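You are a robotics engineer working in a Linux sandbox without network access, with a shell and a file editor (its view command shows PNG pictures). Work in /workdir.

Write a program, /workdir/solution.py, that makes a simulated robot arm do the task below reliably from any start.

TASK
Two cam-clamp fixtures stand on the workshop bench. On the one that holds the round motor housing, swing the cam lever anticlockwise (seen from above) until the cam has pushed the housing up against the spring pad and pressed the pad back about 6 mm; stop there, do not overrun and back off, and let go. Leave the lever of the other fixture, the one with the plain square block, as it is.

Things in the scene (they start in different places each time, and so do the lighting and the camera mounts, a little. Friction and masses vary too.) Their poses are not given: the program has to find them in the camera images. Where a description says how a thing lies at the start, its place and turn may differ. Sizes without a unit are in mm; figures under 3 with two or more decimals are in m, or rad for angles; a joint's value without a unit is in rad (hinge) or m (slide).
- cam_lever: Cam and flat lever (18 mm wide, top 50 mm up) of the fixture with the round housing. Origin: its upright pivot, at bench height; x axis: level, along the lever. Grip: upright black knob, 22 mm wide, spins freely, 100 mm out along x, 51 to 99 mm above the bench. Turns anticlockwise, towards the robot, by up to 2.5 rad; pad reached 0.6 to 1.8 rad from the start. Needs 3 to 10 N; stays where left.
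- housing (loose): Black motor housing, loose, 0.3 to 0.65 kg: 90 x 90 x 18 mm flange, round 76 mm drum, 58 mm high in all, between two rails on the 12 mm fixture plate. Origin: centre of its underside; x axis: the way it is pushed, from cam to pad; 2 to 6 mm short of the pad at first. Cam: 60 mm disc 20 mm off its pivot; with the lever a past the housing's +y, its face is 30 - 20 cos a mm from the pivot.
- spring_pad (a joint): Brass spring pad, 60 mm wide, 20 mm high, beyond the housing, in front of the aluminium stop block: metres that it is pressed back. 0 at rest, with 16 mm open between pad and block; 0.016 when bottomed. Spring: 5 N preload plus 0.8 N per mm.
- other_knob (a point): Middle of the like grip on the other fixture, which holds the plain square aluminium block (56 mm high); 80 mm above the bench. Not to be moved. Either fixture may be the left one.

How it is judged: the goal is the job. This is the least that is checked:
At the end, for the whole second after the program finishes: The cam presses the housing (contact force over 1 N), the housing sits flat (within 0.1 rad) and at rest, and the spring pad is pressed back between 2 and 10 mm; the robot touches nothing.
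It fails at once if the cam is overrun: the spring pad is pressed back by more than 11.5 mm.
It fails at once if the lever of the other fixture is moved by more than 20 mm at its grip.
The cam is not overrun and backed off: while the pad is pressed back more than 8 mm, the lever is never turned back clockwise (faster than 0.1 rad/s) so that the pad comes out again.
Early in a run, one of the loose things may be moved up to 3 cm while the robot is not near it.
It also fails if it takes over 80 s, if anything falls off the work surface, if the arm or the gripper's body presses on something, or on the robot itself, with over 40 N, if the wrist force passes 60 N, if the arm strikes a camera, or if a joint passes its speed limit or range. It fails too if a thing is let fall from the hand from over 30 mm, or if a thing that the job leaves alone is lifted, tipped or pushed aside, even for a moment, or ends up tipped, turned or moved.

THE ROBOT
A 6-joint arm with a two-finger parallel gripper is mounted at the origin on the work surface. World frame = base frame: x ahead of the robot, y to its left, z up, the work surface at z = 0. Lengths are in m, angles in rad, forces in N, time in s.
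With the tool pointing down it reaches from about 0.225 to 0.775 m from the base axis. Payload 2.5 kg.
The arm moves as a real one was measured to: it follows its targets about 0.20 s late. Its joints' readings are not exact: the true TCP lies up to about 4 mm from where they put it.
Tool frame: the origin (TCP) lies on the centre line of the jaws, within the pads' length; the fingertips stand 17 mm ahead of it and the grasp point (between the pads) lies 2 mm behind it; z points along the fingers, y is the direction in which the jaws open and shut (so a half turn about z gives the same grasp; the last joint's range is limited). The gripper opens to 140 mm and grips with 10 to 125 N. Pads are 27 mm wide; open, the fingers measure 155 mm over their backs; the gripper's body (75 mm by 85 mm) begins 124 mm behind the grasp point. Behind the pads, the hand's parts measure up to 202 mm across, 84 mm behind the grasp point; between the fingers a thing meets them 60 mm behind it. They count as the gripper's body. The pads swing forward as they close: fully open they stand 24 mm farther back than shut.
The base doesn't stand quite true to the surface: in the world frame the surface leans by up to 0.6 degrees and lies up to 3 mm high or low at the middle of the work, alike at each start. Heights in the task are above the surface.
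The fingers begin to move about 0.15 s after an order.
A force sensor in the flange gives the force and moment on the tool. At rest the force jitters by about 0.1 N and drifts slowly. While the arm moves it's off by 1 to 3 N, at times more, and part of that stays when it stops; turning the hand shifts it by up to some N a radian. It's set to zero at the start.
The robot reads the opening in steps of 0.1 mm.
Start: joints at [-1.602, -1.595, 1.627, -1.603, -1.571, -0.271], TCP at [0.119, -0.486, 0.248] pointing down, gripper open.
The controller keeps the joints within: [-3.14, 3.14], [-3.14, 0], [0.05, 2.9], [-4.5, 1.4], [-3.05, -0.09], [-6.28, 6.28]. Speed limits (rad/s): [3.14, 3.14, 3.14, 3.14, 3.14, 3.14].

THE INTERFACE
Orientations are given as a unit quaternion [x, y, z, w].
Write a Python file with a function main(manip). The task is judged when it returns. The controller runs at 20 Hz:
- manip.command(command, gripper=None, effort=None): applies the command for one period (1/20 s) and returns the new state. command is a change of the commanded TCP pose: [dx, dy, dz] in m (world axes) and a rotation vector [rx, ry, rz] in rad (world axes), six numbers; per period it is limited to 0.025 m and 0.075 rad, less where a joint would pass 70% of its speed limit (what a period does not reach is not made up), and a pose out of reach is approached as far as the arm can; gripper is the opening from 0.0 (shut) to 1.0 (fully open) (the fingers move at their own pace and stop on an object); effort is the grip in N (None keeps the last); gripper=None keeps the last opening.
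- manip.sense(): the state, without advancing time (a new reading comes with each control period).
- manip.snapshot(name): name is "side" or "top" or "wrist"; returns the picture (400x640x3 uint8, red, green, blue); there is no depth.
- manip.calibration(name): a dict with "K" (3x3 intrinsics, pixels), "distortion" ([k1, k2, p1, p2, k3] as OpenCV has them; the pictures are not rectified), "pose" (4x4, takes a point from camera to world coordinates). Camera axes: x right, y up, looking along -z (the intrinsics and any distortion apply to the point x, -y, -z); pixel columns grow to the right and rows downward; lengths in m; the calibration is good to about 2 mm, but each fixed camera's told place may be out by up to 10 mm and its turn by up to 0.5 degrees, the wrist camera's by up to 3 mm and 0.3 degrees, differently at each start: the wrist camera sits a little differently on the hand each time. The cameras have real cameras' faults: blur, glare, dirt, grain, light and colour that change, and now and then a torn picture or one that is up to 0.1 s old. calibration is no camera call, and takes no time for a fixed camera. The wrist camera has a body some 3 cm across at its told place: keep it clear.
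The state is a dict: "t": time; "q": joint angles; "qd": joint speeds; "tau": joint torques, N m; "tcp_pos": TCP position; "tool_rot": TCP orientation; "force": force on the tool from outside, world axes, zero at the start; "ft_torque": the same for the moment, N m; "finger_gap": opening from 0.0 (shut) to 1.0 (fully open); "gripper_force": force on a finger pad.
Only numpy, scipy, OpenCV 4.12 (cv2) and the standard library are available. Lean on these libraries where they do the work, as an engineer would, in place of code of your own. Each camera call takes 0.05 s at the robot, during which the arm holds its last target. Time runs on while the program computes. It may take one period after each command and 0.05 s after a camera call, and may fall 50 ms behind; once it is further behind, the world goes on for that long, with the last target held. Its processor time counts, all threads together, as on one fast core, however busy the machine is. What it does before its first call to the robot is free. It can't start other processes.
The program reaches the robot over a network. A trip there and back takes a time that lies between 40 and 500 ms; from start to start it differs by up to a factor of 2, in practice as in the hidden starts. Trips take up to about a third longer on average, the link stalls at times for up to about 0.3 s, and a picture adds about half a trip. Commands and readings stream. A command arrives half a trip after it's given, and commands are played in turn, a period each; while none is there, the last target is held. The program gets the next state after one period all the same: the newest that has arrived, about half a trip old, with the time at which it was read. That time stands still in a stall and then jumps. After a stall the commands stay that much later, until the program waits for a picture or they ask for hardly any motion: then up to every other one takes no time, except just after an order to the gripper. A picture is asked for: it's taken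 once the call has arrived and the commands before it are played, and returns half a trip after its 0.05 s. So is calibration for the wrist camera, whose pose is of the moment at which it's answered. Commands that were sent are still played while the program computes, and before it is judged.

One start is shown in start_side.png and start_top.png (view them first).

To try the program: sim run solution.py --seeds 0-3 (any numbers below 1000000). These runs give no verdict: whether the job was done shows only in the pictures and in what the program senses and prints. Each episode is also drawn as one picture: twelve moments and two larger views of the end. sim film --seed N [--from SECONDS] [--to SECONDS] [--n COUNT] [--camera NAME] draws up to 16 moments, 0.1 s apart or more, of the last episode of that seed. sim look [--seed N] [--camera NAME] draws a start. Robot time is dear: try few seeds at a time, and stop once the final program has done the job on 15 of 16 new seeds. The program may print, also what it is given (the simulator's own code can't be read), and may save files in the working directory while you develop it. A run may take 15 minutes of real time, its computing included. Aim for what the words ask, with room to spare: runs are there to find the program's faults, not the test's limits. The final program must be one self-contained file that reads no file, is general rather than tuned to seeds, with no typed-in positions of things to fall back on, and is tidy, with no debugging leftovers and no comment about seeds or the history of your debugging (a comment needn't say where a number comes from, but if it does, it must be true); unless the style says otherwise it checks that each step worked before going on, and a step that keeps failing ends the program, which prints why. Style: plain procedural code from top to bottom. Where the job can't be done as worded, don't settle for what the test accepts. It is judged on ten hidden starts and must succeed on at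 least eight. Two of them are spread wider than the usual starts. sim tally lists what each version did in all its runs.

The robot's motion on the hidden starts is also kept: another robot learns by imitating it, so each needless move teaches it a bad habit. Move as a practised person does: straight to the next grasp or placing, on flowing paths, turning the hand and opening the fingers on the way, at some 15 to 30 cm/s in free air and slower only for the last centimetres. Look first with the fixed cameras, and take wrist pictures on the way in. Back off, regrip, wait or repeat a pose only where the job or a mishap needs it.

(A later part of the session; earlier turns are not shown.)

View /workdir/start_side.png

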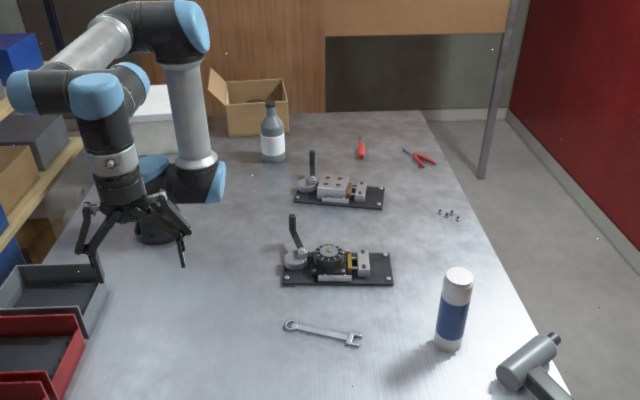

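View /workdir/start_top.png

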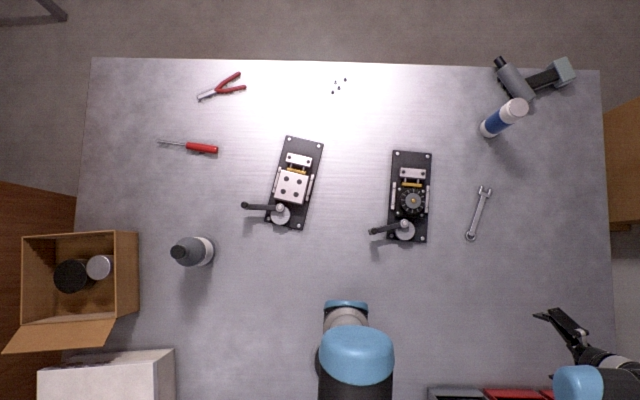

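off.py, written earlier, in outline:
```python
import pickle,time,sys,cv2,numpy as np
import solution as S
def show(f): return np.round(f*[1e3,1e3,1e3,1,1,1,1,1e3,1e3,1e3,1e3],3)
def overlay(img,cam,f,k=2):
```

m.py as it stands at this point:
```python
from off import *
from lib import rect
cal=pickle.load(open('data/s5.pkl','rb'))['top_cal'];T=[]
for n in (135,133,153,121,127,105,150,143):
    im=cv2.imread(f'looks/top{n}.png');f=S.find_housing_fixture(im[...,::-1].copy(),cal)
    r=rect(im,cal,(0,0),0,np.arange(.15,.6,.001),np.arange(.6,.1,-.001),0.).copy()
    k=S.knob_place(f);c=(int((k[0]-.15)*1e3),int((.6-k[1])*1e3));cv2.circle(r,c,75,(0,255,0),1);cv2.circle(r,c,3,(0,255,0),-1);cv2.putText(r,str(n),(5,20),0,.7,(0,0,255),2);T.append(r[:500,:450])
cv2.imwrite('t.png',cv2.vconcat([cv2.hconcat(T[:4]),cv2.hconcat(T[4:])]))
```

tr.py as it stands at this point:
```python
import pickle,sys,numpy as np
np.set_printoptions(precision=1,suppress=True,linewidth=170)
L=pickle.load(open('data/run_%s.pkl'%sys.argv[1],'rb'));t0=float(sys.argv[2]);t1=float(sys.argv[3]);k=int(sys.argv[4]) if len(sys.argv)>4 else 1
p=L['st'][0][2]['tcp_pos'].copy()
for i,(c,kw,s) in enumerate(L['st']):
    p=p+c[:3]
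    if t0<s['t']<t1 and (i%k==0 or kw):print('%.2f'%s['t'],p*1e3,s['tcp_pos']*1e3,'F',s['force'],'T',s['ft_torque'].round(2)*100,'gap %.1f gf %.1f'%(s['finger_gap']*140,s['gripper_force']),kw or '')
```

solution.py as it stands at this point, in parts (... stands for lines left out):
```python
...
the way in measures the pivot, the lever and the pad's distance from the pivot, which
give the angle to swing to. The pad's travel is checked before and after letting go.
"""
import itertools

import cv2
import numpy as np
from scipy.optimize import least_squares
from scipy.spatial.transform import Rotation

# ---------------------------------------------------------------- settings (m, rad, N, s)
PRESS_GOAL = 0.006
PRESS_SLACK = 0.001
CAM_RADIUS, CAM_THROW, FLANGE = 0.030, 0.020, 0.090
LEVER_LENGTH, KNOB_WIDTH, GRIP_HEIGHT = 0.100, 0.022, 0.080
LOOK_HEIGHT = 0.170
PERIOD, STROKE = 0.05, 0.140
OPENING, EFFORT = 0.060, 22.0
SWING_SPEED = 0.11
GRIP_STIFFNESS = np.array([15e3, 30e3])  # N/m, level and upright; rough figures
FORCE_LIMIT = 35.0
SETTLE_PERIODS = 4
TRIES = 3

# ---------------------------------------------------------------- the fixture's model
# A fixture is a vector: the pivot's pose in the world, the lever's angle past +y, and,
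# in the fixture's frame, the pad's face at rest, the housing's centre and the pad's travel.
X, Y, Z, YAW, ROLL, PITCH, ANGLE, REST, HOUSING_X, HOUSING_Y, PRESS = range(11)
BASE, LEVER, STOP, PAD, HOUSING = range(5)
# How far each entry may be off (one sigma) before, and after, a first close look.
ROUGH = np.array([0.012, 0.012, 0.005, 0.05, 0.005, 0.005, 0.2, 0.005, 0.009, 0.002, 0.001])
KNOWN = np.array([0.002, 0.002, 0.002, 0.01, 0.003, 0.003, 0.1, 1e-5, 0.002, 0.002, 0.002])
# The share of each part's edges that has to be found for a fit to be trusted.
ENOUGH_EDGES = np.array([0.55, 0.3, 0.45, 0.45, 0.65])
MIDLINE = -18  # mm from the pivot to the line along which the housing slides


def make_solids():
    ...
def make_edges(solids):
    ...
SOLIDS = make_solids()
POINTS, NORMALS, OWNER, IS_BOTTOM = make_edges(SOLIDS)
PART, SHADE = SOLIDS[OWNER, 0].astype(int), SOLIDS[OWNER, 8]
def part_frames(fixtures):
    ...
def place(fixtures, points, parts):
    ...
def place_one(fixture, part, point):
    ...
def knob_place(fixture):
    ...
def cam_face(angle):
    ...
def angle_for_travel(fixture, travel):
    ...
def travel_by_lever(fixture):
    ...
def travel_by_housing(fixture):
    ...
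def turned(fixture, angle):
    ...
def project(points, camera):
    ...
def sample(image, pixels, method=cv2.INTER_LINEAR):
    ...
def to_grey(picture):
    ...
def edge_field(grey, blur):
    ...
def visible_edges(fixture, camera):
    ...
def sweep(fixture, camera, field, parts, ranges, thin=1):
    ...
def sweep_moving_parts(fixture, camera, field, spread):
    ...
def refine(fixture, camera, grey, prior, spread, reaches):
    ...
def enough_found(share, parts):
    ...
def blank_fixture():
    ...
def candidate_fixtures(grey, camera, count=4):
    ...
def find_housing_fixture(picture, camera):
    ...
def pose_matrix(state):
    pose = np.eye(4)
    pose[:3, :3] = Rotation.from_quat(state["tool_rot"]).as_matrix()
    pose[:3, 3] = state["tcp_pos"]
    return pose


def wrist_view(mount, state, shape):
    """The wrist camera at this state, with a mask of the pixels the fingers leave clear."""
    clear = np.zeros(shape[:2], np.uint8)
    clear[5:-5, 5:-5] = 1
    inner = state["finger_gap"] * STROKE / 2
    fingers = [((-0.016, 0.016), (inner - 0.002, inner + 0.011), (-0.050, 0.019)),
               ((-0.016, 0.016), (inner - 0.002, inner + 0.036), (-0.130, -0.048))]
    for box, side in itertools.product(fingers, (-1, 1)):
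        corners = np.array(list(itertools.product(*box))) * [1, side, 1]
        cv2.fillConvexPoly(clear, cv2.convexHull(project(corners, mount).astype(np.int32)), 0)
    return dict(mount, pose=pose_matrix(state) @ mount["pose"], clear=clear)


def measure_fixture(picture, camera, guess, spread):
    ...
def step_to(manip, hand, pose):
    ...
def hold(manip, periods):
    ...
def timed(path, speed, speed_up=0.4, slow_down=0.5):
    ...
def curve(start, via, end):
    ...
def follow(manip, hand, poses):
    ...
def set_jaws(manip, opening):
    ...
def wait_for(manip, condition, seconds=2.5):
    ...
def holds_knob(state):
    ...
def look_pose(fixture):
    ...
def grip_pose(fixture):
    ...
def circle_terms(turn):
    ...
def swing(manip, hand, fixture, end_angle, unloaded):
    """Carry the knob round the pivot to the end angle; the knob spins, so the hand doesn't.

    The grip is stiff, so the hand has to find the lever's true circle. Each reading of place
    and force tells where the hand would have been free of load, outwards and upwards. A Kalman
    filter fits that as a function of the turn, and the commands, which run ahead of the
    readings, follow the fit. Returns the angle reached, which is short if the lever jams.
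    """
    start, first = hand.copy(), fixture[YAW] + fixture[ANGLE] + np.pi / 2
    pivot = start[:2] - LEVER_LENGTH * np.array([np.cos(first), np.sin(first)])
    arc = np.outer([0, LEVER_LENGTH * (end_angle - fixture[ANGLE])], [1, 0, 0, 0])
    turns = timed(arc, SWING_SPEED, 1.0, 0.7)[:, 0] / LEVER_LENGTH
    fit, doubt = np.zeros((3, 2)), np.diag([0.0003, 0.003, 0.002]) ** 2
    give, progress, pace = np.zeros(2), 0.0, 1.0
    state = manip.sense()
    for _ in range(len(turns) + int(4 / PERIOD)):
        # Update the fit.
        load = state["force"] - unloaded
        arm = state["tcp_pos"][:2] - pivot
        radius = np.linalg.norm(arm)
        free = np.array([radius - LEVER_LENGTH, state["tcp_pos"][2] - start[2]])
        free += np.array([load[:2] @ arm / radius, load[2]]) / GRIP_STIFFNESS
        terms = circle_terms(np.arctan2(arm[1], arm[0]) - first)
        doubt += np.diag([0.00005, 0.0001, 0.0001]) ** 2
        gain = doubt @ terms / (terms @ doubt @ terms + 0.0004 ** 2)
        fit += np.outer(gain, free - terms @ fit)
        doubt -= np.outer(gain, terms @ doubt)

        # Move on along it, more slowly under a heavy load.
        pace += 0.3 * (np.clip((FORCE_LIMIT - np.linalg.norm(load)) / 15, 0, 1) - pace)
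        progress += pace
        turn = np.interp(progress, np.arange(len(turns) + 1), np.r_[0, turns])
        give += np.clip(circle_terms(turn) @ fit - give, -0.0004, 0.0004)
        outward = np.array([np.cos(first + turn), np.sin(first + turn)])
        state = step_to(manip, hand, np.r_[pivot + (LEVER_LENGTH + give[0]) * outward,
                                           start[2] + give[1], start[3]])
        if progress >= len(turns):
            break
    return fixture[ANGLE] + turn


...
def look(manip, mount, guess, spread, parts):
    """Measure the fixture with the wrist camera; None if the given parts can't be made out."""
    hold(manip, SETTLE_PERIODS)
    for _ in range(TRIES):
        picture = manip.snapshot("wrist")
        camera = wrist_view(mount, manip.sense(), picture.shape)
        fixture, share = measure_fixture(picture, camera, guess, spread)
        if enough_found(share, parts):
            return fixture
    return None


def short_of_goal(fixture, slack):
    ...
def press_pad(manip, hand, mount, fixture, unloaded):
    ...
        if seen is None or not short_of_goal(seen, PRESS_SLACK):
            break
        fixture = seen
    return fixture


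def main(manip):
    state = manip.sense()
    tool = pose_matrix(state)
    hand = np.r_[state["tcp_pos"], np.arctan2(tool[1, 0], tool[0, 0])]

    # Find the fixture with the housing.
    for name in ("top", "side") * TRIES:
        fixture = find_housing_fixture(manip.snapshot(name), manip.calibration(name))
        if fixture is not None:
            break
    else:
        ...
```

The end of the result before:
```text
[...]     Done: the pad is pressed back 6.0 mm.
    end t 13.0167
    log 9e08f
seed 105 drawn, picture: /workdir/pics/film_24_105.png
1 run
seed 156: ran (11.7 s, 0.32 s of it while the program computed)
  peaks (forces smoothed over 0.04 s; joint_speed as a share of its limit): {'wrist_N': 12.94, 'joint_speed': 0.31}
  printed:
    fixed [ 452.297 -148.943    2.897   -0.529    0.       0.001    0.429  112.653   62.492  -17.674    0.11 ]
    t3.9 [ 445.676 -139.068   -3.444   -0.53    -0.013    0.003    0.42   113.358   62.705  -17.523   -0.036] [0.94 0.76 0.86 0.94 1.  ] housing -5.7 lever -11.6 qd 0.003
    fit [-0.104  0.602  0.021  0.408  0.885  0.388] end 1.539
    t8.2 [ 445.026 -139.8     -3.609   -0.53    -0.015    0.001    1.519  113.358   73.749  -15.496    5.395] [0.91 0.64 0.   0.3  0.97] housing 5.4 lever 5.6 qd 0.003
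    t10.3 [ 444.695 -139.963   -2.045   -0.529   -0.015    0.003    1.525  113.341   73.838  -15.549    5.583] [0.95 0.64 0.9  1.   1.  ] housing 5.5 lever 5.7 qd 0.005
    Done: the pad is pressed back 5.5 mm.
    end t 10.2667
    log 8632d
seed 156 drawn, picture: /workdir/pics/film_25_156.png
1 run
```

```bash
cd /workdir; cat > m.py <<'E'
from off import *
E={'6f3e2':(1.71,.79),'0ec77':(4.45,-1.42),'38158':(1.46,-.23),'ff3e1':(2.44,-.43),'81b81':(.91,.58),'a013a':(-.39,-.64),'ad6e5':(.87,.05),'f47cd':(2.4,.15),'93e3f':(8.3-4.3,0),'fc4ca':(.4,.15),'ab723':(1.56,-.93),'9e08f':(-1.12,.49),'8632d':(.6,.02)}
T=[];A=[]
for n,e in E.items():
    p,c,g,d,f,s=pickle.load(open(f'data/run_{n}.pkl','rb'))['pics'][0]
    m=dict(c,pose=np.linalg.inv(S.pose_matrix(s))@c['pose']);grey=cv2.GaussianBlur(S.to_grey(p),(0,0),.7)
    ys=np.arange(-.006,.006,.0001);o=[]
    for side in(-1,1):
        X,Y=np.meshgrid(np.linspace(-.01,.01,21),side*(s['finger_gap']*.07+ys))
        pr=S.sample(grey,S.project(np.dstack([X,Y,0*X+.014]),m)).mean(1);dr=pr[:-6]-pr[6:];o.append((side*ys[3:-3][dr.argmax()]*1e3,dr.max()))
    off=(o[0][0]+o[1][0])/2;print(n,np.round(o,2).ravel(),'off %.2f'%off,e);A.append((off,e[0]));T.append(p[180:300,240:410,::-1])
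A=np.array(A);print(np.corrcoef(A.T)[0,1],np.polyfit(*A.T,1),np.std(A[:,1]),np.std(A[:,1]-np.polyval(np.polyfit(*A.T,1),A[:,0])))
cv2.imwrite('t.png',cv2.resize(cv2.vconcat([cv2.hconcat(T[i:i+4]) for i in(0,4,8)]),None,fx=2,fy=2))
E
python3 m.py; python3 tr.py 93e3f 6 9.2 2
```

View /workdir/t.png

```text
6f3e2 [0.4  0.98 1.8  1.74] off 1.10 (1.71, 0.79)
0ec77 [-2.    1.05 -1.2   1.31] off -1.60 (4.45, -1.42)
38158 [0.7  2.18 1.2  1.15] off 0.95 (1.46, -0.23)
ff3e1 [-0.2   2.14  0.8   1.08] off 0.30 (2.44, -0.43)
81b81 [0.2  0.52 0.4  0.59] off 0.30 (0.91, 0.58)
a013a [1.1  1.33 1.4  2.21] off 1.25 (-0.39, -0.64)
ad6e5 [0.4  0.54 1.9  1.65] off 1.15 (0.87, 0.05)
f47cd [-0.8   1.54  0.    0.88] off -0.40 (2.4, 0.15)
93e3f [-2.1   2.27 -1.    1.76] off -1.55 (4.000000000000001, 0)
fc4ca [0.9  1.39 0.8  1.44] off 0.85 (0.4, 0.15)
ab723 [-0.2   2.45  0.6   1.29] off 0.20 (1.56, -0.93)
9e08f [2.5  1.53 3.3  1.7 ] off 2.90 (-1.12, 0.49)
8632d [0.8  1.64 1.1  0.86] off 0.95 (0.6, 0.02)
-0.92619923882266 [-1.2202  2.0845] 1.5164104298361893 0.5717389593514801
6.05 [ 384.  -118.8   78.9] [ 383.8 -118.9   79.3] F [-5.  -1.9  3.8] T [-51. 138.  -1.] gap 27.3 gf 1.5 
6.15 [ 383.9 -118.8   79.2] [ 383.9 -118.9   79.3] F [-3.6  1.7 10.2] T [ 42. 143.   1.] gap 20.7 gf 24.8 
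6.25 [ 383.7 -118.9   79.4] [ 384.  -118.9   79.3] F [-3.7  2.1 11.1] T [ 54. 146.  -0.] gap 20.7 gf 24.9 
6.35 [ 382.7 -119.2   79.5] [ 384.  -118.9   79.3] F [-3.7  2.  11.6] T [ 60. 147.  -1.] gap 20.7 gf 25.0 
6.45 [ 380.6 -120.1   79.5] [ 384.  -118.9   79.3] F [-3.9  2.2 11.7] T [ 61. 147.  -1.] gap 20.7 gf 25.0 
6.55 [ 377.1 -121.6   79.5] [ 384.  -118.9   79.3] F [-3.7  2.3 11.7] T [ 61. 148.   0.] gap 20.7 gf 25.0 
6.65 [ 372.1 -124.    79.6] [ 384.  -118.9   79.3] F [-2.9  1.5  9.3] T [ 42. 118.  -0.] gap 20.7 gf 24.8 
6.75 [ 365.9 -127.7   79.6] [ 383.9 -119.    79.4] F [-0.3  0.4  4.7] T [ 4. 35.  0.] gap 20.7 gf 24.4 
6.85 [ 358.8 -132.6   79.6] [ 383.6 -119.    79.5] F [ 3.3 -0.1  0.6] T [ -7. -86.   1.] gap 20.7 gf 24.1 
6.95 [ 351.2 -139.1   79.5] [ 382.4 -119.4   79.5] F [ 3.1  0.4 -0.4] T [ 12. -81.  -0.] gap 20.7 gf 24.0 
7.05 [ 343.7 -146.7   79.5] [ 380.  -120.3   79.5] F [2.7 2.7 0.8] T [ 62. -69.   2.] gap 20.7 gf 24.1 
7.15 [ 336.5 -155.1   79.5] [ 376.4 -121.7   79.5] F [2.1 5.  2.5] T [153. -34.   3.] gap 20.7 gf 24.3 
7.25 [ 330.  -164.1   79.6] [ 371.5 -124.    79.5] F [-0.1  9.6  5.9] T [290.  33.   4.] gap 20.7 gf 24.6 
7.35 [ 324.5 -173.9   80.1] [ 365.3 -127.3   79.5] F [-3.1 15.4 12.7] T [477. 152.   6.] gap 20.7 gf 25.2 
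7.45 [ 320.4 -183.1   80.6] [ 358.2 -131.9   79.4] F [-8.8 22.2 22.2] T [701. 346.   8.] gap 20.7 gf 25.9 
7.55 [ 318.2 -188.3   81.2] [ 350.6 -137.8   79.4] F [-16.7  28.9  33.5] T [918. 611.   7.] gap 20.7 gf 26.9 
7.65 [ 316.9 -190.5   81.5] [ 342.9 -145.1   79.3] F [-23.9  28.7  39.2] T [955. 823.   9.] gap 20.7 gf 27.4 
7.75 [ 315.9 -191.6   81.5] [ 335.6 -153.7   79.4] F [-26.2  26.3  39.8] T [849. 927.   7.] gap 20.7 gf 27.4 
7.85 [ 315.  -192.    81.3] [ 329.  -163.    79.5] F [-28.6  22.6  35.6] T [707. 968.   5.] gap 20.7 gf 27.1 
7.95 [ 314.3 -192.1   81. ] [ 323.6 -172.6   79.8] F [-25.1  16.3  22.8] T [493. 846.   3.] gap 20.7 gf 26.0 
8.05 [ 314.5 -192.8   80.7] [ 320.  -180.4   80. ] F [-16.    9.9   7.8] T [301. 565.   1.] gap 20.7 gf 24.7 
8.15 [ 314.3 -196.4   80.4] [ 317.8 -185.4   80.3] F [-6.6  5.7 -5.5] T [164. 247.   2.] gap 20.7 gf 23.6 
8.25 [ 313.9 -200.6   80.1] [ 316.7 -188.2   80.4] F [  1.1   3.  -13.9] T [ 78. -18.   2.] gap 20.7 gf 22.9 
8.35 [ 313.9 -203.8   79.9] [ 315.9 -189.8   80.4] F [  8.2   1.6 -18.8] T [  18. -231.    1.] gap 20.7 gf 22.7 
8.45 [ 313.9 -205.3   79.7] [ 315.5 -190.6   80.4] F [ 12.4   0.6 -20.2] T [ -16. -378.    1.] gap 20.7 gf 22.8 
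8.55 [ 314.  -205.7   79.6] [ 315.3 -191.3   80.3] F [ 11.9   1.1 -16.8] T [  -3. -367.   -1.] gap 20.7 gf 23.1 
8.65 [ 314.  -205.8   79.5] [ 314.9 -193.2   80.1] F [ 8.4  3.2 -9.2] T [  61. -242.    1.] gap 20.7 gf 23.6 
8.75 [ 314.  -205.8   79.5] [ 314.5 -196.3   80. ] F [ 3.7  4.8 -2.4] T [125. -80.   3.] gap 20.7 gf 24.2 
8.85 [ 314.  -205.8   79.5] [ 314.  -199.8   79.9] F [-1.4  5.4  4.2] T [154.  68.   3.] gap 20.7 gf 24.6
```

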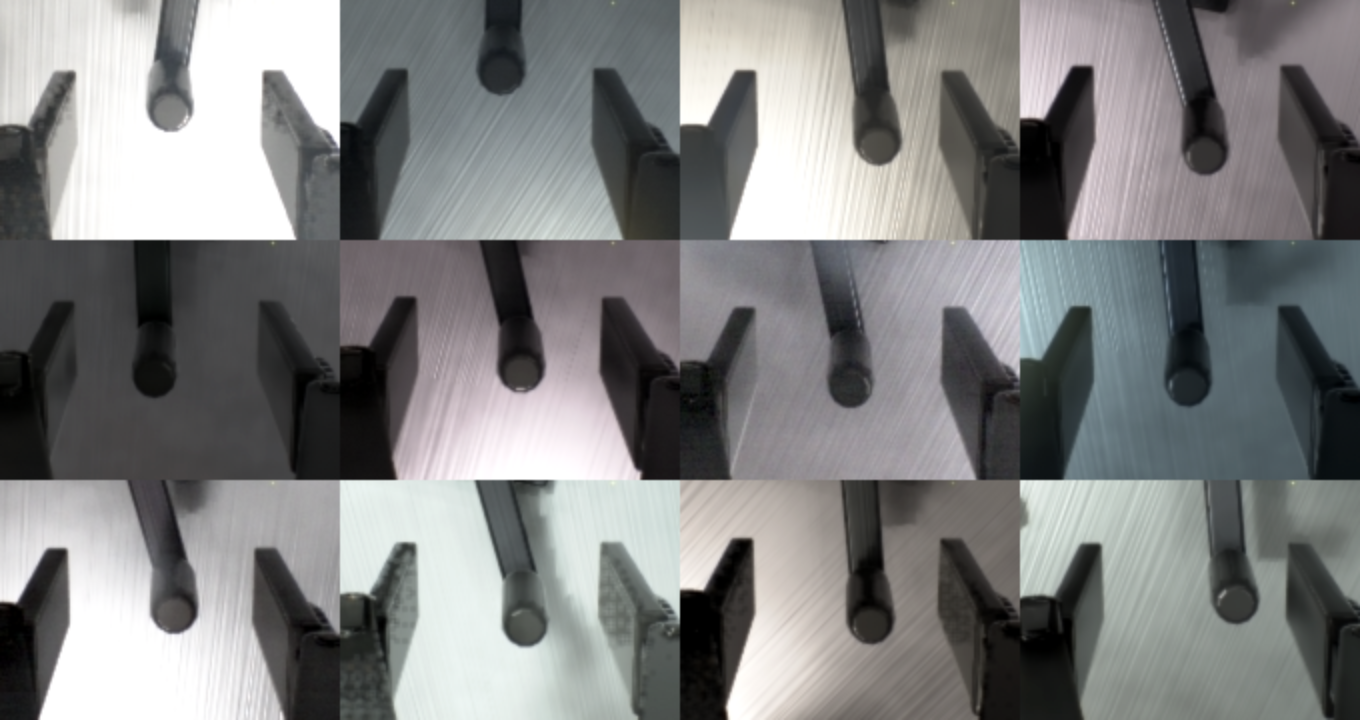

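```bash
cd /workdir; python3 - <<'E'
s=open('solution.py').read()
def rep(a,b):
    global s
    assert s.count(a)==1,a
    s=s.replace(a,b)
rep("from scipy.optimize import least_squares\n","")
rep("SWING_SPEED = 0.11","SWING_SPEED = 0.10")
rep("SETTLE_PERIODS = 4","FINGERS_SEEN_AT = 0.0015  # the jaws' apparent middle, along the tool's y, with the mount set right\nSETTLE_PERIODS = 4")
rep("def wrist_view",'''def true_up_mount(mount, picture, state):
    """Correct the wrist camera's sideways place by where it sees the open fingertips."""
    smooth = cv2.GaussianBlur(to_grey(picture), (0, 0), 0.7)
    steps = np.arange(-0.007, 0.007, 0.0001)
    offsets = []
    for side in (-1, 1):
        x, y = np.meshgrid(np.linspace(-0.01, 0.01, 21), state["finger_gap"] * STROKE / 2 + steps)
        tip = np.dstack([x, side * y, np.full_like(x, 0.014)])
        profile = sample(smooth, project(tip, mount)).mean(axis=1)
        drop = profile[:-6] - profile[6:]
        if drop.max() > 0.25:
            offsets.append(side * steps[3 + drop.argmax()])
    if len(offsets) == 2 and np.ptp(offsets) < 0.0025:
        mount["pose"][1, 3] += FINGERS_SEEN_AT - np.mean(offsets)


def wrist_view''')
rep('''        camera = wrist_view(mount, manip.sense(), picture.shape)
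''','''        state = manip.sense()
        if state["finger_gap"] * STROKE > 2 * KNOB_WIDTH:
            true_up_mount(mount, picture, state)
        camera = wrist_view(mount, state, picture.shape)
''')
rep("KNOWN = np.array([0.002, 0.002,","KNOWN = np.array([0.003, 0.003,")
open('solution.py','w').write(s)
E
python3 -m pyflakes solution.py; python3 mkdev.py; for s in 0 1 151 105; do sim run dev.py --seeds $s; done
```

```bash
cd /workdir; cat solution.py; awk 'length>105' solution.py
```

```text
seed 0: ran (13.68 s, 0.47 s of it while the program computed)
  peaks (forces smoothed over 0.04 s; joint_speed as a share of its limit): {'wrist_N': 9.06, 'joint_speed': 0.28}
  printed:
    fixed [556.366  95.076   3.167  -0.252  -0.003  -0.      0.164 125.439  77.162 -17.803   0.051]
    t4.8 [550.698  94.646  -2.988  -0.245  -0.007   0.001   0.174 125.08   77.232 -18.378  -0.099] [0.95 0.76 0.93 1.   1.  ] housing -2.8 lever -24.8 qd 0.003
    fit [-0.331  1.322  0.753  0.426  0.691  0.616] end 2.158
    t10.2 [548.123  93.551  -3.875  -0.244  -0.005   0.003   2.151 125.048  86.48  -16.089   6.791] [0.78 0.73 0.9  0.8  0.93] housing 6.4 lever 5.9 qd 0.002
    t12.3 [548.018  93.296  -2.237  -0.245  -0.01    0.001   2.155 125.079  85.939 -16.322   6.054] [0.94 0.73 0.72 1.   0.99] housing 5.9 lever 5.9 qd 0.005
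    Done: the pad is pressed back 5.9 mm.
    end t 12.2583
    log 6f3e2
seed 0 drawn, picture: /workdir/pics/film_26_0.png
1 run
seed 1: ran (11.43 s, 0.38 s of it while the program computed)
  peaks (forces smoothed over 0.04 s; joint_speed as a share of its limit): {'wrist_N': 14.57, 'joint_speed': 0.2}
  printed:
    fixed [ 526.251 -257.616   -3.782    0.22     0.001   -0.       0.279  112.042   62.242  -17.243    0.174]
    t3.6 [ 531.642 -273.371   -2.825    0.221   -0.003    0.008    0.285  112.581   62.607  -17.751   -0.156] [1.   0.76 0.94 1.   1.  ] housing -5.0 lever -11.8 qd 0.004
    fit [ 0.07   1.281 -0.844  0.407  0.981 -0.672] end 1.500
    t8.0 [ 530.316 -274.466   -3.031    0.219   -0.005    0.005    1.487  112.581   73.282  -15.469    5.672] [0.84 0.61 0.   0.3  1.  ] housing 5.7 lever 5.7 qd 0.003
    t10.0 [ 529.677 -273.91    -2.048    0.219   -0.003    0.007    1.493  112.581   73.384  -15.483    5.902] [0.97 0.62 0.78 1.   0.97] housing 5.8 lever 5.9 qd 0.006
    Done: the pad is pressed back 5.8 mm.
    end t 10.0167
    log 0ec77
seed 1 drawn, picture: /workdir/pics/film_27_1.png
1 run
seed 151: ran (13.28 s, 0.58 s of it while the program computed)
  peaks (forces smoothed over 0.04 s; joint_speed as a share of its limit): {'wrist_N': 29.59, 'joint_speed': 0.25}
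  printed:
    fixed [ 409.692 -209.482    4.62    -0.134   -0.003    0.001    0.494  118.768   69.998  -17.761   -0.065]
    t4.2 [ 412.572 -213.996   -1.069   -0.139   -0.004    0.008    0.499  118.833   69.821  -18.058   -0.223] [0.98 0.78 0.92 1.   1.  ] housing -4.0 lever -16.4 qd 0.003
    fit [ 0.042  2.045 -2.311  0.46   1.46  -1.322] end 1.815
    t9.4 [ 411.326 -215.607   -1.031   -0.137   -0.006    0.006    1.808  118.803   79.688  -15.591    5.838] [0.86 0.78 0.   0.5  0.97] housing 5.9 lever 5.9 qd 0.001
    t11.8 [ 410.857 -215.131    0.331   -0.139   -0.006    0.008    1.813  118.862   79.6    -15.605    5.913] [0.98 0.75 0.79 1.   0.99] housing 5.7 lever 5.9 qd 0.003
    Done: the pad is pressed back 5.7 mm.
    end t 11.7833
    log 93e3f
seed 151 drawn, picture: /workdir/pics/film_28_151.png
1 run
seed 105: ran (14.6 s, 0.38 s of it while the program computed)
  peaks (forces smoothed over 0.04 s; joint_speed as a share of its limit): {'wrist_N': 10.36, 'joint_speed': 0.27}
  printed:
    fixed [524.176 276.961  -3.198   0.161  -0.002   0.001   0.308 118.21   66.006 -18.089  -0.459]
    t5.7 [511.999 261.791  -4.136   0.17   -0.005   0.005   0.305 116.227  65.818 -18.124  -0.077] [0.98 0.79 0.85 1.   1.  ] housing -5.4 lever -15.3 qd 0.002
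    fit [-0.021  0.2    0.385  0.498  0.801  0.36 ] end 1.682
    t10.7 [511.15  260.69   -5.202   0.169  -0.008   0.007   1.685 116.197  77.415 -15.231   6.821] [0.69 0.66 0.5  0.6  0.72] housing 6.2 lever 6.1 qd 0.001
    t13.1 [510.986 260.46   -2.851   0.17   -0.011   0.007   1.675 116.211  77.07  -15.511   6.1  ] [0.88 0.67 0.86 1.   0.68] housing 5.9 lever 5.9 qd 0.003
    Done: the pad is pressed back 5.9 mm.
    end t 13.1
    log 9e08f
seed 105 drawn, picture: /workdir/pics/film_29_105.png
1 run
```

```text
"""Clamp the motor housing: swing its fixture's cam lever until the pad is back 6 mm.

A fixed camera finds the fixture that holds the housing. A wrist picture taken on
the way in measures the pivot, the lever and the pad's distance from the pivot, which
give the angle to swing to. The pad's travel is checked before and after letting go.
"""
import itertools

import cv2
import numpy as np
from scipy.spatial.transform import Rotation

# ---------------------------------------------------------------- settings (m, rad, N, s)
PRESS_GOAL = 0.006
PRESS_SLACK = 0.001
CAM_RADIUS, CAM_THROW, FLANGE = 0.030, 0.020, 0.090
LEVER_LENGTH, KNOB_WIDTH, GRIP_HEIGHT = 0.100, 0.022, 0.080
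LOOK_HEIGHT = 0.170
PERIOD, STROKE = 0.05, 0.140
OPENING, EFFORT = 0.060, 22.0
SWING_SPEED = 0.10
GRIP_STIFFNESS = np.array([15e3, 30e3])  # N/m, level and upright; rough figures
FORCE_LIMIT = 35.0
FINGERS_SEEN_AT = 0.0015  # the jaws' apparent middle, along the tool's y, with the mount set right
SETTLE_PERIODS = 4
TRIES = 3

# ---------------------------------------------------------------- the fixture's model
# A fixture is a vector: the pivot's pose in the world, the lever's angle past +y, and,
# in the fixture's frame, the pad's face at rest, the housing's centre and the pad's travel.
X, Y, Z, YAW, ROLL, PITCH, ANGLE, REST, HOUSING_X, HOUSING_Y, PRESS = range(11)
BASE, LEVER, STOP, PAD, HOUSING = range(5)
# How far each entry may be off (one sigma) before, and after, a first close look.
ROUGH = np.array([0.012, 0.012, 0.005, 0.05, 0.005, 0.005, 0.2, 0.005, 0.009, 0.002, 0.001])
KNOWN = np.array([0.003, 0.003, 0.002, 0.01, 0.003, 0.003, 0.1, 1e-5, 0.002, 0.002, 0.002])
# The share of each part's edges that has to be found for a fit to be trusted.
ENOUGH_EDGES = np.array([0.55, 0.3, 0.45, 0.45, 0.65])
MIDLINE = -18  # mm from the pivot to the line along which the housing slides


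def make_solids():
    """Upright boxes and cylinders: part, round?, centre x y, half sizes x y, bottom, top
    (mm, from the task and from close-up pictures), and the shade of the top against what
    surrounds it (1 lighter, -1 darker, 0 no usable edge)."""
    rows = [(BASE, 0, 92, MIDLINE, 142, 62, 0, 12, -1),       # plate
            (BASE, 1, 0, 0, 12.5, 12.5, 34, 52, 1),           # boss on the pivot
            (BASE, 1, 0, 0, 6.7, 6.7, 52, 56.5, 1),           # its nut
            (LEVER, 1, -20, 0, 29.8, 29.8, 13, 34, 1),        # cam
            (LEVER, 0, 0, 52, 8.8, 52, 44, 50, -1),           # lever
            (LEVER, 1, 0, 100, 10.5, 10.5, 51, 99, -1),       # knob
            (STOP, 0, 41, MIDLINE, 14.3, 39.8, 12, 37.5, 1),  # stop block
            (PAD, 0, 5, MIDLINE, 4.8, 30, 14, 34, 1),         # brass pad
            (HOUSING, 1, 0, 0, 38, 38, 30, 64, 0),            # drum
            (HOUSING, 1, 0, 0, 23.6, 23.6, 64, 66, 1),        # grey cover
            (HOUSING, 1, 0, 0, 5.8, 5.8, 66, 70, 1)]          # brass hub
    for side in (-1, 1):
        rows.append((BASE, 0, 84.8, MIDLINE + side * 52.7, 42.3, 4.9, 12, 25.5, 1))  # rail
        rows.append((STOP, 1, 41, MIDLINE + side * 30, 4.7, 4.7, 37.5, 43, -1))      # screws
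        for end in (-1, 1):
            rows.append((BASE, 1, 92 + end * 130, MIDLINE + side * 48, 6, 6, 12, 17, 1))
            rows.append((HOUSING, 1, end * 37, side * 37, 4.5, 4.5, 30, 32, 1))
    return np.array(rows) * ([1, 1] + [0.001] * 6 + [1])


def make_edges(solids):
    """Points on the solids' rims: place, outward normal, solid's number, bottom rim?"""
    rows = []
    for number, (_, is_round, x, y, half_x, half_y, bottom, top, shade) in enumerate(solids):
        half = np.array([half_x, half_y])
        if is_round:
            turn = np.linspace(0, 2 * np.pi, max(10, int(half_x / 0.0008)), endpoint=False)
            rim = [(normal * half, normal) for normal in np.c_[np.cos(turn), np.sin(turn)]]
        else:
            rim = []
            for axis, sign in itertools.product((0, 1), (-1, 1)):
                count = max(2, int(half[1 - axis] / (0.002 if shade > 0 else 0.003)))
                normal, along = sign * np.eye(2)[axis], np.eye(2)[1 - axis]
                rim += [((normal + along * t) * half, normal)
                        for t in 0.95 * ((2 * np.arange(count) + 1) / count - 1)]
        for z in {1: [top], -1: [top, bottom], 0: []}[shade]:
            rows += [(x + p[0], y + p[1], z, *n, 0, number, z == bottom) for p, n in rim]
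    rows = np.array(rows)
    return rows[:, :3], rows[:, 3:6], rows[:, 6].astype(int), rows[:, 7] > 0


SOLIDS = make_solids()
POINTS, NORMALS, OWNER, IS_BOTTOM = make_edges(SOLIDS)
PART, SHADE = SOLIDS[OWNER, 0].astype(int), SOLIDS[OWNER, 8]


def part_frames(fixtures):
    """Rotation (n, 5, 3, 3) and origin (n, 5, 3) of each part of each fixture."""
    f = np.atleast_2d(fixtures)
    base = Rotation.from_euler("xyz", f[:, [ROLL, PITCH, YAW]])
    rotation = np.repeat(base.as_matrix()[:, None], 5, axis=1)
    rotation[:, LEVER] = (base * Rotation.from_rotvec(f[:, [ANGLE]] * [0, 0, 1])).as_matrix()
    shift = np.zeros((len(f), 5, 3))
    shift[:, STOP, 0] = f[:, REST]
    shift[:, PAD, 0] = f[:, REST] + f[:, PRESS]
    shift[:, HOUSING, :2] = f[:, [HOUSING_X, HOUSING_Y]]
    return rotation, f[:, None, :3] + shift @ base.inv().as_matrix()


def place(fixtures, points, parts):
    """World places (n, m, 3) of points given in the frames of their parts."""
    rotation, origin = part_frames(fixtures)
    world = np.empty((len(origin), len(points), 3))
    for part in np.unique(parts):
        mine = parts == part
        world[:, mine] = points[mine] @ rotation[:, part].transpose(0, 2, 1) + origin[:, [part]]
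    return world


def place_one(fixture, part, point):
    return place(fixture, np.array([point], float), np.array([part]))[0, 0]


def knob_place(fixture):
    return place_one(fixture, LEVER, (0, LEVER_LENGTH, GRIP_HEIGHT))


def cam_face(angle):
    return CAM_RADIUS - CAM_THROW * np.cos(angle)


def angle_for_travel(fixture, travel):
    face = fixture[REST] + travel - FLANGE
    return np.arccos(np.clip((CAM_RADIUS - face) / CAM_THROW, -1, 1))


def travel_by_lever(fixture):
    """The pad's travel as the lever's angle has it; negative while the pad isn't reached."""
    return cam_face(fixture[ANGLE]) + FLANGE - fixture[REST]


def travel_by_housing(fixture):
    """The same as the housing's place has it."""
    return fixture[HOUSING_X] + FLANGE / 2 - fixture[REST]


def turned(fixture, angle):
    """The fixture as it should be once the lever has been swung on to this angle."""
    after = fixture.copy()
    after[ANGLE] = angle
    after[PRESS] = max(0.0, travel_by_lever(after))
    after[HOUSING_X] = max(min(fixture[HOUSING_X], fixture[REST] - FLANGE / 2),
                           cam_face(angle) + FLANGE / 2)
    return after


# ---------------------------------------------------------------- seeing
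def project(points, camera):
    """Pixels of an array of world points of any shape."""
    pose, K = camera["pose"], camera["K"]
    k1, k2, p1, p2, k3 = camera["distortion"]
    local = (points - pose[:3, 3]) @ pose[:3, :3]
    x, y = -local[..., 0] / local[..., 2], local[..., 1] / local[..., 2]
    r = np.minimum(x * x + y * y, 2.0)
    radial = 1 + r * (k1 + r * (k2 + r * k3))
    u = x * radial + 2 * p1 * x * y + p2 * (r + 2 * x * x)
    v = y * radial + p1 * (r + 2 * y * y) + 2 * p2 * x * y
    return np.stack([K[0, 0] * u + K[0, 2], K[1, 1] * v + K[1, 2]], axis=-1)


def sample(image, pixels, method=cv2.INTER_LINEAR):
    return cv2.remap(image, pixels.astype(np.float32), None, method)


def to_grey(picture):
    return np.sqrt(picture.astype(np.float32) @ np.float32([0.5, 0.35, 0.15]))


def edge_field(grey, blur):
    """The gradient, levelled so that faint and strong edges count nearly alike."""
    smooth = cv2.GaussianBlur(grey, (0, 0), blur)
    gx, gy = (cv2.Sobel(smooth, -1, *order, scale=blur / 8) for order in ((1, 0), (0, 1)))
    size = np.sqrt(gx * gx + gy * gy + 0.1)
    return cv2.merge([gx / size, gy / size])


def visible_edges(fixture, camera):
    """Numbers of the edge points in view, and their image normals from light to dark."""
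    eye = camera["pose"][:3, 3]
    world, outside, onward = (
        place(fixture, POINTS + 1e-4 * step, PART)[0]
        for step in (0, NORMALS, np.cross([0, 0, 1], NORMALS)))
    # A dark solid shows only its outline: the bottom rim on the near side, else the top.
    near_side = np.sum((eye - world) * (outside - world), axis=1) > 0
    seen = (SHADE > 0) | (near_side == IS_BOTTOM)
    rotation, origin = (a[0] for a in part_frames(fixture))
    for number, solid in enumerate(SOLIDS):
        part = int(solid[0])
        start, ray = (world - origin[part]) @ rotation[part], (eye - world) @ rotation[part]
        reach = (np.linspace(solid[6], solid[7], 4)[:, None] - start[:, 2]) / ray[:, 2]
        cut = np.abs(start[:, :2] + reach[..., None] * ray[:, :2] - solid[2:4]) / (solid[4:6] + 0.002)
        inside = np.linalg.norm(cut, ord=2 if solid[1] else np.inf, axis=-1) < 1
        seen &= ~np.any(inside & (reach > 1e-4), axis=0) | (OWNER == number)
    pixels = project(world, camera)
    seen &= sample(camera["clear"], pixels[None], cv2.INTER_NEAREST)[0] > 0
    normal = (project(onward, camera) - pixels)[:, ::-1] * [1, -1]
    facing = np.sign(np.sum(normal * (project(outside, camera) - pixels), axis=1))
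    normal *= (SHADE * facing / np.linalg.norm(normal, axis=1))[:, None]
    return np.flatnonzero(seen), normal[seen]


def sweep(fixture, camera, field, parts, ranges, thin=1):
    """Try a grid of changes to the fixture; keep the one whose parts match the edges best."""
    edges, normal = visible_edges(fixture, camera)
    keep = np.flatnonzero(np.isin(PART[edges], parts))[::thin]
    if len(keep) == 0:
        return fixture
    edges, normal = edges[keep], normal[keep]
    changes = np.array(list(itertools.product(*ranges.values())))
    trials = np.tile(fixture, (len(changes), 1))
    trials[:, list(ranges)] += changes
    slopes = sample(field, project(place(trials, POINTS[edges], PART[edges]), camera))
    return trials[np.argmin(np.einsum("nmk,mk->n", slopes, normal))]


def sweep_moving_parts(fixture, camera, field, spread):
    for part, entry in ((LEVER, ANGLE), (STOP, REST), (HOUSING, HOUSING_X)):
        fixture = sweep(fixture, camera, field, [part], {entry: np.linspace(-3, 3, 49) * spread[entry]})
    return fixture


def refine(fixture, camera, grey, prior, spread, reaches):
    """Least-squares fit of the model to the nearest edges, searched over shrinking reaches
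    (pixels). Returns the fixture and, per part, the share of its edges that were found."""
    smooth = cv2.GaussianBlur(grey, (0, 0), 0.7)
    for reach in reaches:
        edges, normal = visible_edges(fixture, camera)
        if len(edges) < 50:
            return fixture, np.zeros(5)
        pixels = project(place(fixture, POINTS[edges], PART[edges])[0], camera)
        steps = np.arange(-reach - 0.5, reach + 0.6, 0.25)
        profile = sample(smooth, pixels[:, None] + steps[:, None] * normal[:, None], cv2.INTER_CUBIC)
        drop = profile[:, :-4] - profile[:, 4:]
        best = drop.argmax(axis=1)
        found = (best > 0) & (best < drop.shape[1] - 1) & (drop.max(axis=1) > 0.12)
        offset = steps[2:-2][best]
        nudged = place(fixture + np.diag(spread * 1e-3), POINTS[edges], PART[edges])
        slope = np.einsum("nmk,mk->mn", project(nudged, camera) - pixels, normal) * 1e3
        matrix = np.vstack([slope[found], 0.5 * np.eye(len(spread))])
        wanted = np.r_[offset[found], 0.5 * (prior - fixture) / spread]
        step = np.zeros(len(spread))
        for _ in range(6):
            weight = 1 / np.sqrt(1 + ((matrix @ step - wanted) / (0.2 * reach)) ** 2)
            weight[-len(spread):] = 1
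            step = np.linalg.lstsq(matrix * weight[:, None], wanted * weight, rcond=None)[0]
        fixture = fixture + step * spread
    hit = found & (np.abs(slope @ step - offset) < 0.8)
    return fixture, np.bincount(PART[edges], hit, 5) / np.maximum(np.bincount(PART[edges], None, 5), 10)


def enough_found(share, parts):
    return np.all(share[parts] >= ENOUGH_EDGES[parts])


def blank_fixture():
    """A fixture at the origin with its moving parts midway in their ranges at the start."""
    fixture = np.zeros(11)
    fixture[[ANGLE, REST, HOUSING_X, HOUSING_Y]] = 0.4, 0.118, 0.069, MIDLINE / 1000
    return fixture


def candidate_fixtures(grey, camera, count=4):
    """Slide and turn the model's outline over a plan view of the bench in the arm's reach."""
    cell, level, half = 0.004, 0.02, 64
    xs, ys = np.arange(0.15, 0.95, cell), np.arange(-0.55, 0.55, cell)
    plan = np.dstack([*np.meshgrid(xs, ys), np.full((len(ys), len(xs)), level)])
    field = cv2.split(edge_field(sample(grey, project(plan, camera)), 1.0))
    view = plan.mean(axis=(0, 1)) - camera["pose"][:3, 3]
    edges = np.isin(PART, (BASE, STOP)) & ~IS_BOTTOM
    yaws, scores = np.arange(-0.9, 0.91, 0.06), []
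    for yaw in yaws:
        fixture = blank_fixture()
        fixture[YAW] = yaw
        points = place(fixture, POINTS[edges], PART[edges])[0]
        points += (level - points[:, [2]]) * view / view[2]
        columns, rows = np.round(points[:, :2] / cell).astype(int).T + half
        inward = -Rotation.from_euler("z", yaw).apply(NORMALS[edges]) * SHADE[edges, None]
        kernels = np.zeros((2 * half + 1, 2 * half + 1, 2), np.float32)
        np.add.at(kernels, (rows, columns), inward[:, :2])
        scores.append(sum(cv2.filter2D(f, -1, k, borderType=cv2.BORDER_CONSTANT)
                          for f, k in zip(field, cv2.split(kernels))))
    scores = np.array(scores)
    score, turn = scores.max(axis=0), scores.argmax(axis=0)
    fixtures = []
    for _ in range(count):
        column, row = cv2.minMaxLoc(score)[3]
        fixture = blank_fixture()
        fixture[[X, Y, YAW]] = xs[column], ys[row], yaws[turn[row, column]]
        fixtures.append(fixture)
        cv2.circle(score, (column, row), int(0.12 / cell), 0, -1)
    return fixtures


def find_housing_fixture(picture, camera):
    """The fixture with the housing, from a fixed camera; None if it can't be made out."""
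    camera = dict(camera, clear=np.ones(picture.shape[:2], np.uint8))
    grey = to_grey(picture)
    field = edge_field(grey, 1.0)
    for fixture in candidate_fixtures(grey, camera):
        near = np.linspace(-0.008, 0.008, 5)
        fixture = sweep(fixture, camera, field, [BASE], {X: near, Y: near, YAW: near * 6}, thin=2)
        fixture = sweep_moving_parts(fixture, camera, field, ROUGH)
        fixture, share = refine(fixture, camera, grey, fixture, ROUGH, (2.5, 1.5))
        if enough_found(share, [BASE, STOP, HOUSING]):
            return fixture
    return None


def pose_matrix(state):
    pose = np.eye(4)
    pose[:3, :3] = Rotation.from_quat(state["tool_rot"]).as_matrix()
    pose[:3, 3] = state["tcp_pos"]
    return pose


def true_up_mount(mount, picture, state):
    """Correct the wrist camera's sideways place by where it sees the open fingertips."""
    smooth = cv2.GaussianBlur(to_grey(picture), (0, 0), 0.7)
    steps = np.arange(-0.007, 0.007, 0.0001)
    offsets = []
    for side in (-1, 1):
        x, y = np.meshgrid(np.linspace(-0.01, 0.01, 21), state["finger_gap"] * STROKE / 2 + steps)
        tip = np.dstack([x, side * y, np.full_like(x, 0.014)])
        profile = sample(smooth, project(tip, mount)).mean(axis=1)
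        drop = profile[:-6] - profile[6:]
        if drop.max() > 0.25:
            offsets.append(side * steps[3 + drop.argmax()])
    if len(offsets) == 2 and np.ptp(offsets) < 0.0025:
        mount["pose"][1, 3] += FINGERS_SEEN_AT - np.mean(offsets)


def wrist_view(mount, state, shape):
    """The wrist camera at this state, with a mask of the pixels the fingers leave clear."""
    clear = np.zeros(shape[:2], np.uint8)
    clear[5:-5, 5:-5] = 1
    inner = state["finger_gap"] * STROKE / 2
    fingers = [((-0.016, 0.016), (inner - 0.002, inner + 0.011), (-0.050, 0.019)),
               ((-0.016, 0.016), (inner - 0.002, inner + 0.036), (-0.130, -0.048))]
    for box, side in itertools.product(fingers, (-1, 1)):
        corners = np.array(list(itertools.product(*box))) * [1, side, 1]
        cv2.fillConvexPoly(clear, cv2.convexHull(project(corners, mount).astype(np.int32)), 0)
    return dict(mount, pose=pose_matrix(state) @ mount["pose"], clear=clear)


def measure_fixture(picture, camera, guess, spread):
    """Fit the fixture in a wrist picture, starting from a guess."""
    grey = to_grey(picture)
    shifts = np.arange(-3 * spread[X], 3 * spread[X] + 1e-6, 0.003)
    fixture = sweep(guess, camera, edge_field(grey, 2.5), [BASE, STOP], {X: shifts, Y: shifts}, thin=2)
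    fixture, _ = refine(fixture, camera, grey, guess, spread, (6, 4))
    fixture = sweep_moving_parts(fixture, camera, edge_field(grey, 1.5), spread)
    fixture[PRESS] = max(0.0, travel_by_lever(fixture))
    prior = np.r_[guess[:ANGLE], fixture[ANGLE:]]
    return refine(fixture, camera, grey, prior, spread, (4, 3, 2, 2))


# ---------------------------------------------------------------- moving
# `hand` is the commanded pose, always pointing down: x, y, z and the heading of the tool's x.
def step_to(manip, hand, pose):
    change = pose - hand
    hand[:] = pose
    return manip.command([*change[:3], 0, 0, change[3]])


def hold(manip, periods):
    for _ in range(periods):
        manip.command(np.zeros(6))


def timed(path, speed, speed_up=0.4, slow_down=0.5):
    """One pose per period along a path, with a smooth start and stop."""
    moves = np.diff(path, axis=0) * [1, 1, 1, speed / 1.2]
    along = np.r_[0, np.cumsum(np.linalg.norm(moves, axis=1))]
    duration = max(along[-1] / speed + (speed_up + slow_down) / 2, 0.6)
    t = np.arange(PERIOD / 2, duration, PERIOD)
    pace = (np.sin(np.pi / 2 * np.minimum(t / speed_up, 1))
            * np.sin(np.pi / 2 * np.minimum((duration - t) / slow_down, 1))) ** 2
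    reached = np.cumsum(pace) / pace.sum() * along[-1]
    return np.column_stack([np.interp(reached, along, column) for column in path.T])


def curve(start, via, end):
    t = np.linspace(0, 1, 60)[:, None]
    return (1 - t) ** 3 * start + 3 * t * (1 - t) * via + t ** 3 * end


def follow(manip, hand, poses):
    """Play the poses; False if the hand met something on the way."""
    unloaded = manip.sense()["force"]
    for pose in poses:
        if np.linalg.norm(step_to(manip, hand, pose)["force"] - unloaded) > FORCE_LIMIT:
            return False
    return True


def set_jaws(manip, opening):
    manip.command(np.zeros(6), gripper=opening / STROKE, effort=EFFORT)


def wait_for(manip, condition, seconds=2.5):
    return any(condition(manip.command(np.zeros(6))) for _ in range(int(seconds / PERIOD)))


def holds_knob(state):
    return (abs(state["finger_gap"] * STROKE - KNOB_WIDTH) < 0.005
            and state["gripper_force"] > EFFORT / 2)


def look_pose(fixture):
    """Over the lever, with the whole fixture across the picture."""
    return np.r_[place_one(fixture, LEVER, (0, 0.060, LOOK_HEIGHT)), fixture[YAW] - 1.35]


def grip_pose(fixture):
    """On the knob, turned so that the housing will be in view at the end of the swing."""
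    end = turned(fixture, angle_for_travel(fixture, PRESS_GOAL))
    dx, dy, _ = place_one(end, HOUSING, (0, 0, 0)) - knob_place(end)
    return np.r_[knob_place(fixture), np.arctan2(dy, dx) - 1.1]


def circle_terms(turn):
    """The terms in which a misplaced or leaning circle departs from the planned one."""
    return np.array([1, np.sin(turn), 1 - np.cos(turn)])


def swing(manip, hand, fixture, end_angle, unloaded):
    """Carry the knob round the pivot to the end angle; the knob spins, so the hand doesn't.

    The grip is stiff, so the hand has to find the lever's true circle. Each reading of place
    and force tells where the hand would have been free of load, outwards and upwards. A Kalman
    filter fits that as a function of the turn, and the commands, which run ahead of the
    readings, follow the fit. Returns the angle reached, which is short if the lever jams.
    """
    start, first = hand.copy(), fixture[YAW] + fixture[ANGLE] + np.pi / 2
    pivot = start[:2] - LEVER_LENGTH * np.array([np.cos(first), np.sin(first)])
    arc = np.outer([0, LEVER_LENGTH * (end_angle - fixture[ANGLE])], [1, 0, 0, 0])
    turns = timed(arc, SWING_SPEED, 1.0, 0.7)[:, 0] / LEVER_LENGTH
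    fit, doubt = np.zeros((3, 2)), np.diag([0.0003, 0.003, 0.002]) ** 2
    give, progress, pace = np.zeros(2), 0.0, 1.0
    state = manip.sense()
    for _ in range(len(turns) + int(4 / PERIOD)):
        # Update the fit.
        load = state["force"] - unloaded
        arm = state["tcp_pos"][:2] - pivot
        radius = np.linalg.norm(arm)
        free = np.array([radius - LEVER_LENGTH, state["tcp_pos"][2] - start[2]])
        free += np.array([load[:2] @ arm / radius, load[2]]) / GRIP_STIFFNESS
        terms = circle_terms(np.arctan2(arm[1], arm[0]) - first)
        doubt += np.diag([0.00005, 0.0001, 0.0001]) ** 2
        gain = doubt @ terms / (terms @ doubt @ terms + 0.0004 ** 2)
        fit += np.outer(gain, free - terms @ fit)
        doubt -= np.outer(gain, terms @ doubt)

        # Move on along it, more slowly under a heavy load.
        pace += 0.3 * (np.clip((FORCE_LIMIT - np.linalg.norm(load)) / 15, 0, 1) - pace)
        progress += pace
        turn = np.interp(progress, np.arange(len(turns) + 1), np.r_[0, turns])
        give += np.clip(circle_terms(turn) @ fit - give, -0.0004, 0.0004)
        outward = np.array([np.cos(first + turn), np.sin(first + turn)])
        state = step_to(manip, hand, np.r_[pivot + (LEVER_LENGTH + give[0]) * outward,
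                                           start[2] + give[1], start[3]])
        if progress >= len(turns):
            break
    return fixture[ANGLE] + turn


# ---------------------------------------------------------------- the job
def look(manip, mount, guess, spread, parts):
    """Measure the fixture with the wrist camera; None if the given parts can't be made out."""
    hold(manip, SETTLE_PERIODS)
    for _ in range(TRIES):
        picture = manip.snapshot("wrist")
        state = manip.sense()
        if state["finger_gap"] * STROKE > 2 * KNOB_WIDTH:
            true_up_mount(mount, picture, state)
        camera = wrist_view(mount, state, picture.shape)
        fixture, share = measure_fixture(picture, camera, guess, spread)
        if enough_found(share, parts):
            return fixture
    return None


def short_of_goal(fixture, slack):
    """Do the lever and the housing both say that the pad isn't far enough back?"""
    return max(travel_by_lever(fixture), travel_by_housing(fixture)) < PRESS_GOAL - slack


def press_pad(manip, hand, mount, fixture, unloaded):
    """With the knob in hand, swing to the goal and check; the lever is never turned back."""
    for _ in range(TRIES):
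        goal = angle_for_travel(fixture, PRESS_GOAL)
        fixture = turned(fixture, swing(manip, hand, fixture, goal, unloaded))
        if fixture[ANGLE] < goal - 0.01:
            break
        seen = look(manip, mount, fixture, KNOWN, [BASE, LEVER, HOUSING])
        if seen is None or not short_of_goal(seen, PRESS_SLACK):
            break
        fixture = seen
    return fixture


def main(manip):
    state = manip.sense()
    tool = pose_matrix(state)
    hand = np.r_[state["tcp_pos"], np.arctan2(tool[1, 0], tool[0, 0])]

    # Find the fixture with the housing.
    for name in ("top", "side") * TRIES:
        fixture = find_housing_fixture(manip.snapshot(name), manip.calibration(name))
        if fixture is not None:
            break
    else:
        print("Stopped: the fixed cameras show no fixture with a round housing.")
        return
    fixture[[Z, ROLL, PITCH]] = 0
    mount = manip.calibration("wrist")
    mount = dict(mount, pose=np.linalg.inv(tool) @ mount["pose"])

    # Go to its lever, bowing out round the base, and measure it from close by.
    set_jaws(manip, OPENING)
    above = look_pose(fixture)
    via = (hand + above) / 2
    via[:2] *= max(1, 0.38 / np.linalg.norm(via[:2]))
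    via[2] = hand[2]
    # The second view is only for when glare or dirt spoils the first.
    for path in (curve(hand, via, above), np.array([above, above + [0, 0, 0.05, 0.4]])):
        if not follow(manip, hand, timed(path, 0.29)):
            print("Stopped: the hand met something on the way to the fixture.")
            return
        seen = look(manip, mount, fixture, ROUGH, [BASE, LEVER, STOP, PAD])
        if seen is not None:
            break
    else:
        print("Stopped: the wrist camera can't make out the fixture.")
        return
    fixture = seen

    for _ in range(TRIES):
        # Take the knob and swing the lever.
        grip = grip_pose(fixture)
        trouble = "the hand met something on the way down to the knob"
        if follow(manip, hand, timed(curve(hand, grip + [0, 0, 0.06, 0], grip), 0.16)):
            unloaded = manip.sense()["force"]
            set_jaws(manip, 0)
            trouble = "the jaws didn't close on the knob"
            if wait_for(manip, holds_knob):
                fixture = press_pad(manip, hand, mount, fixture, unloaded)
                trouble = "the lever doesn't go far enough"

        # Let go, lift clear and see how it stands.
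        set_jaws(manip, OPENING)
        if not wait_for(manip, lambda s: s["finger_gap"] * STROKE > KNOB_WIDTH + 0.003):
            print("Stopped: the jaws don't open.")
            return
        follow(manip, hand, timed(np.array([hand, np.r_[hand[:2], LOOK_HEIGHT, hand[3]]]), 0.2))
        fixture = look(manip, mount, fixture, KNOWN, [BASE, LEVER, HOUSING])
        if fixture is None:
            print("Stopped: after letting go, the wrist camera can't make out how the pad stands.")
            return
        if not short_of_goal(fixture, 2 * PRESS_SLACK):
            travel = travel_by_housing(fixture)
            verdict = "Done" if abs(travel - PRESS_GOAL) < 2 * PRESS_SLACK else "Off the goal"
            print(f"{verdict}: the pad is pressed back {travel * 1000:.1f} mm.")
            return
    print(f"Stopped: {trouble}.")
```

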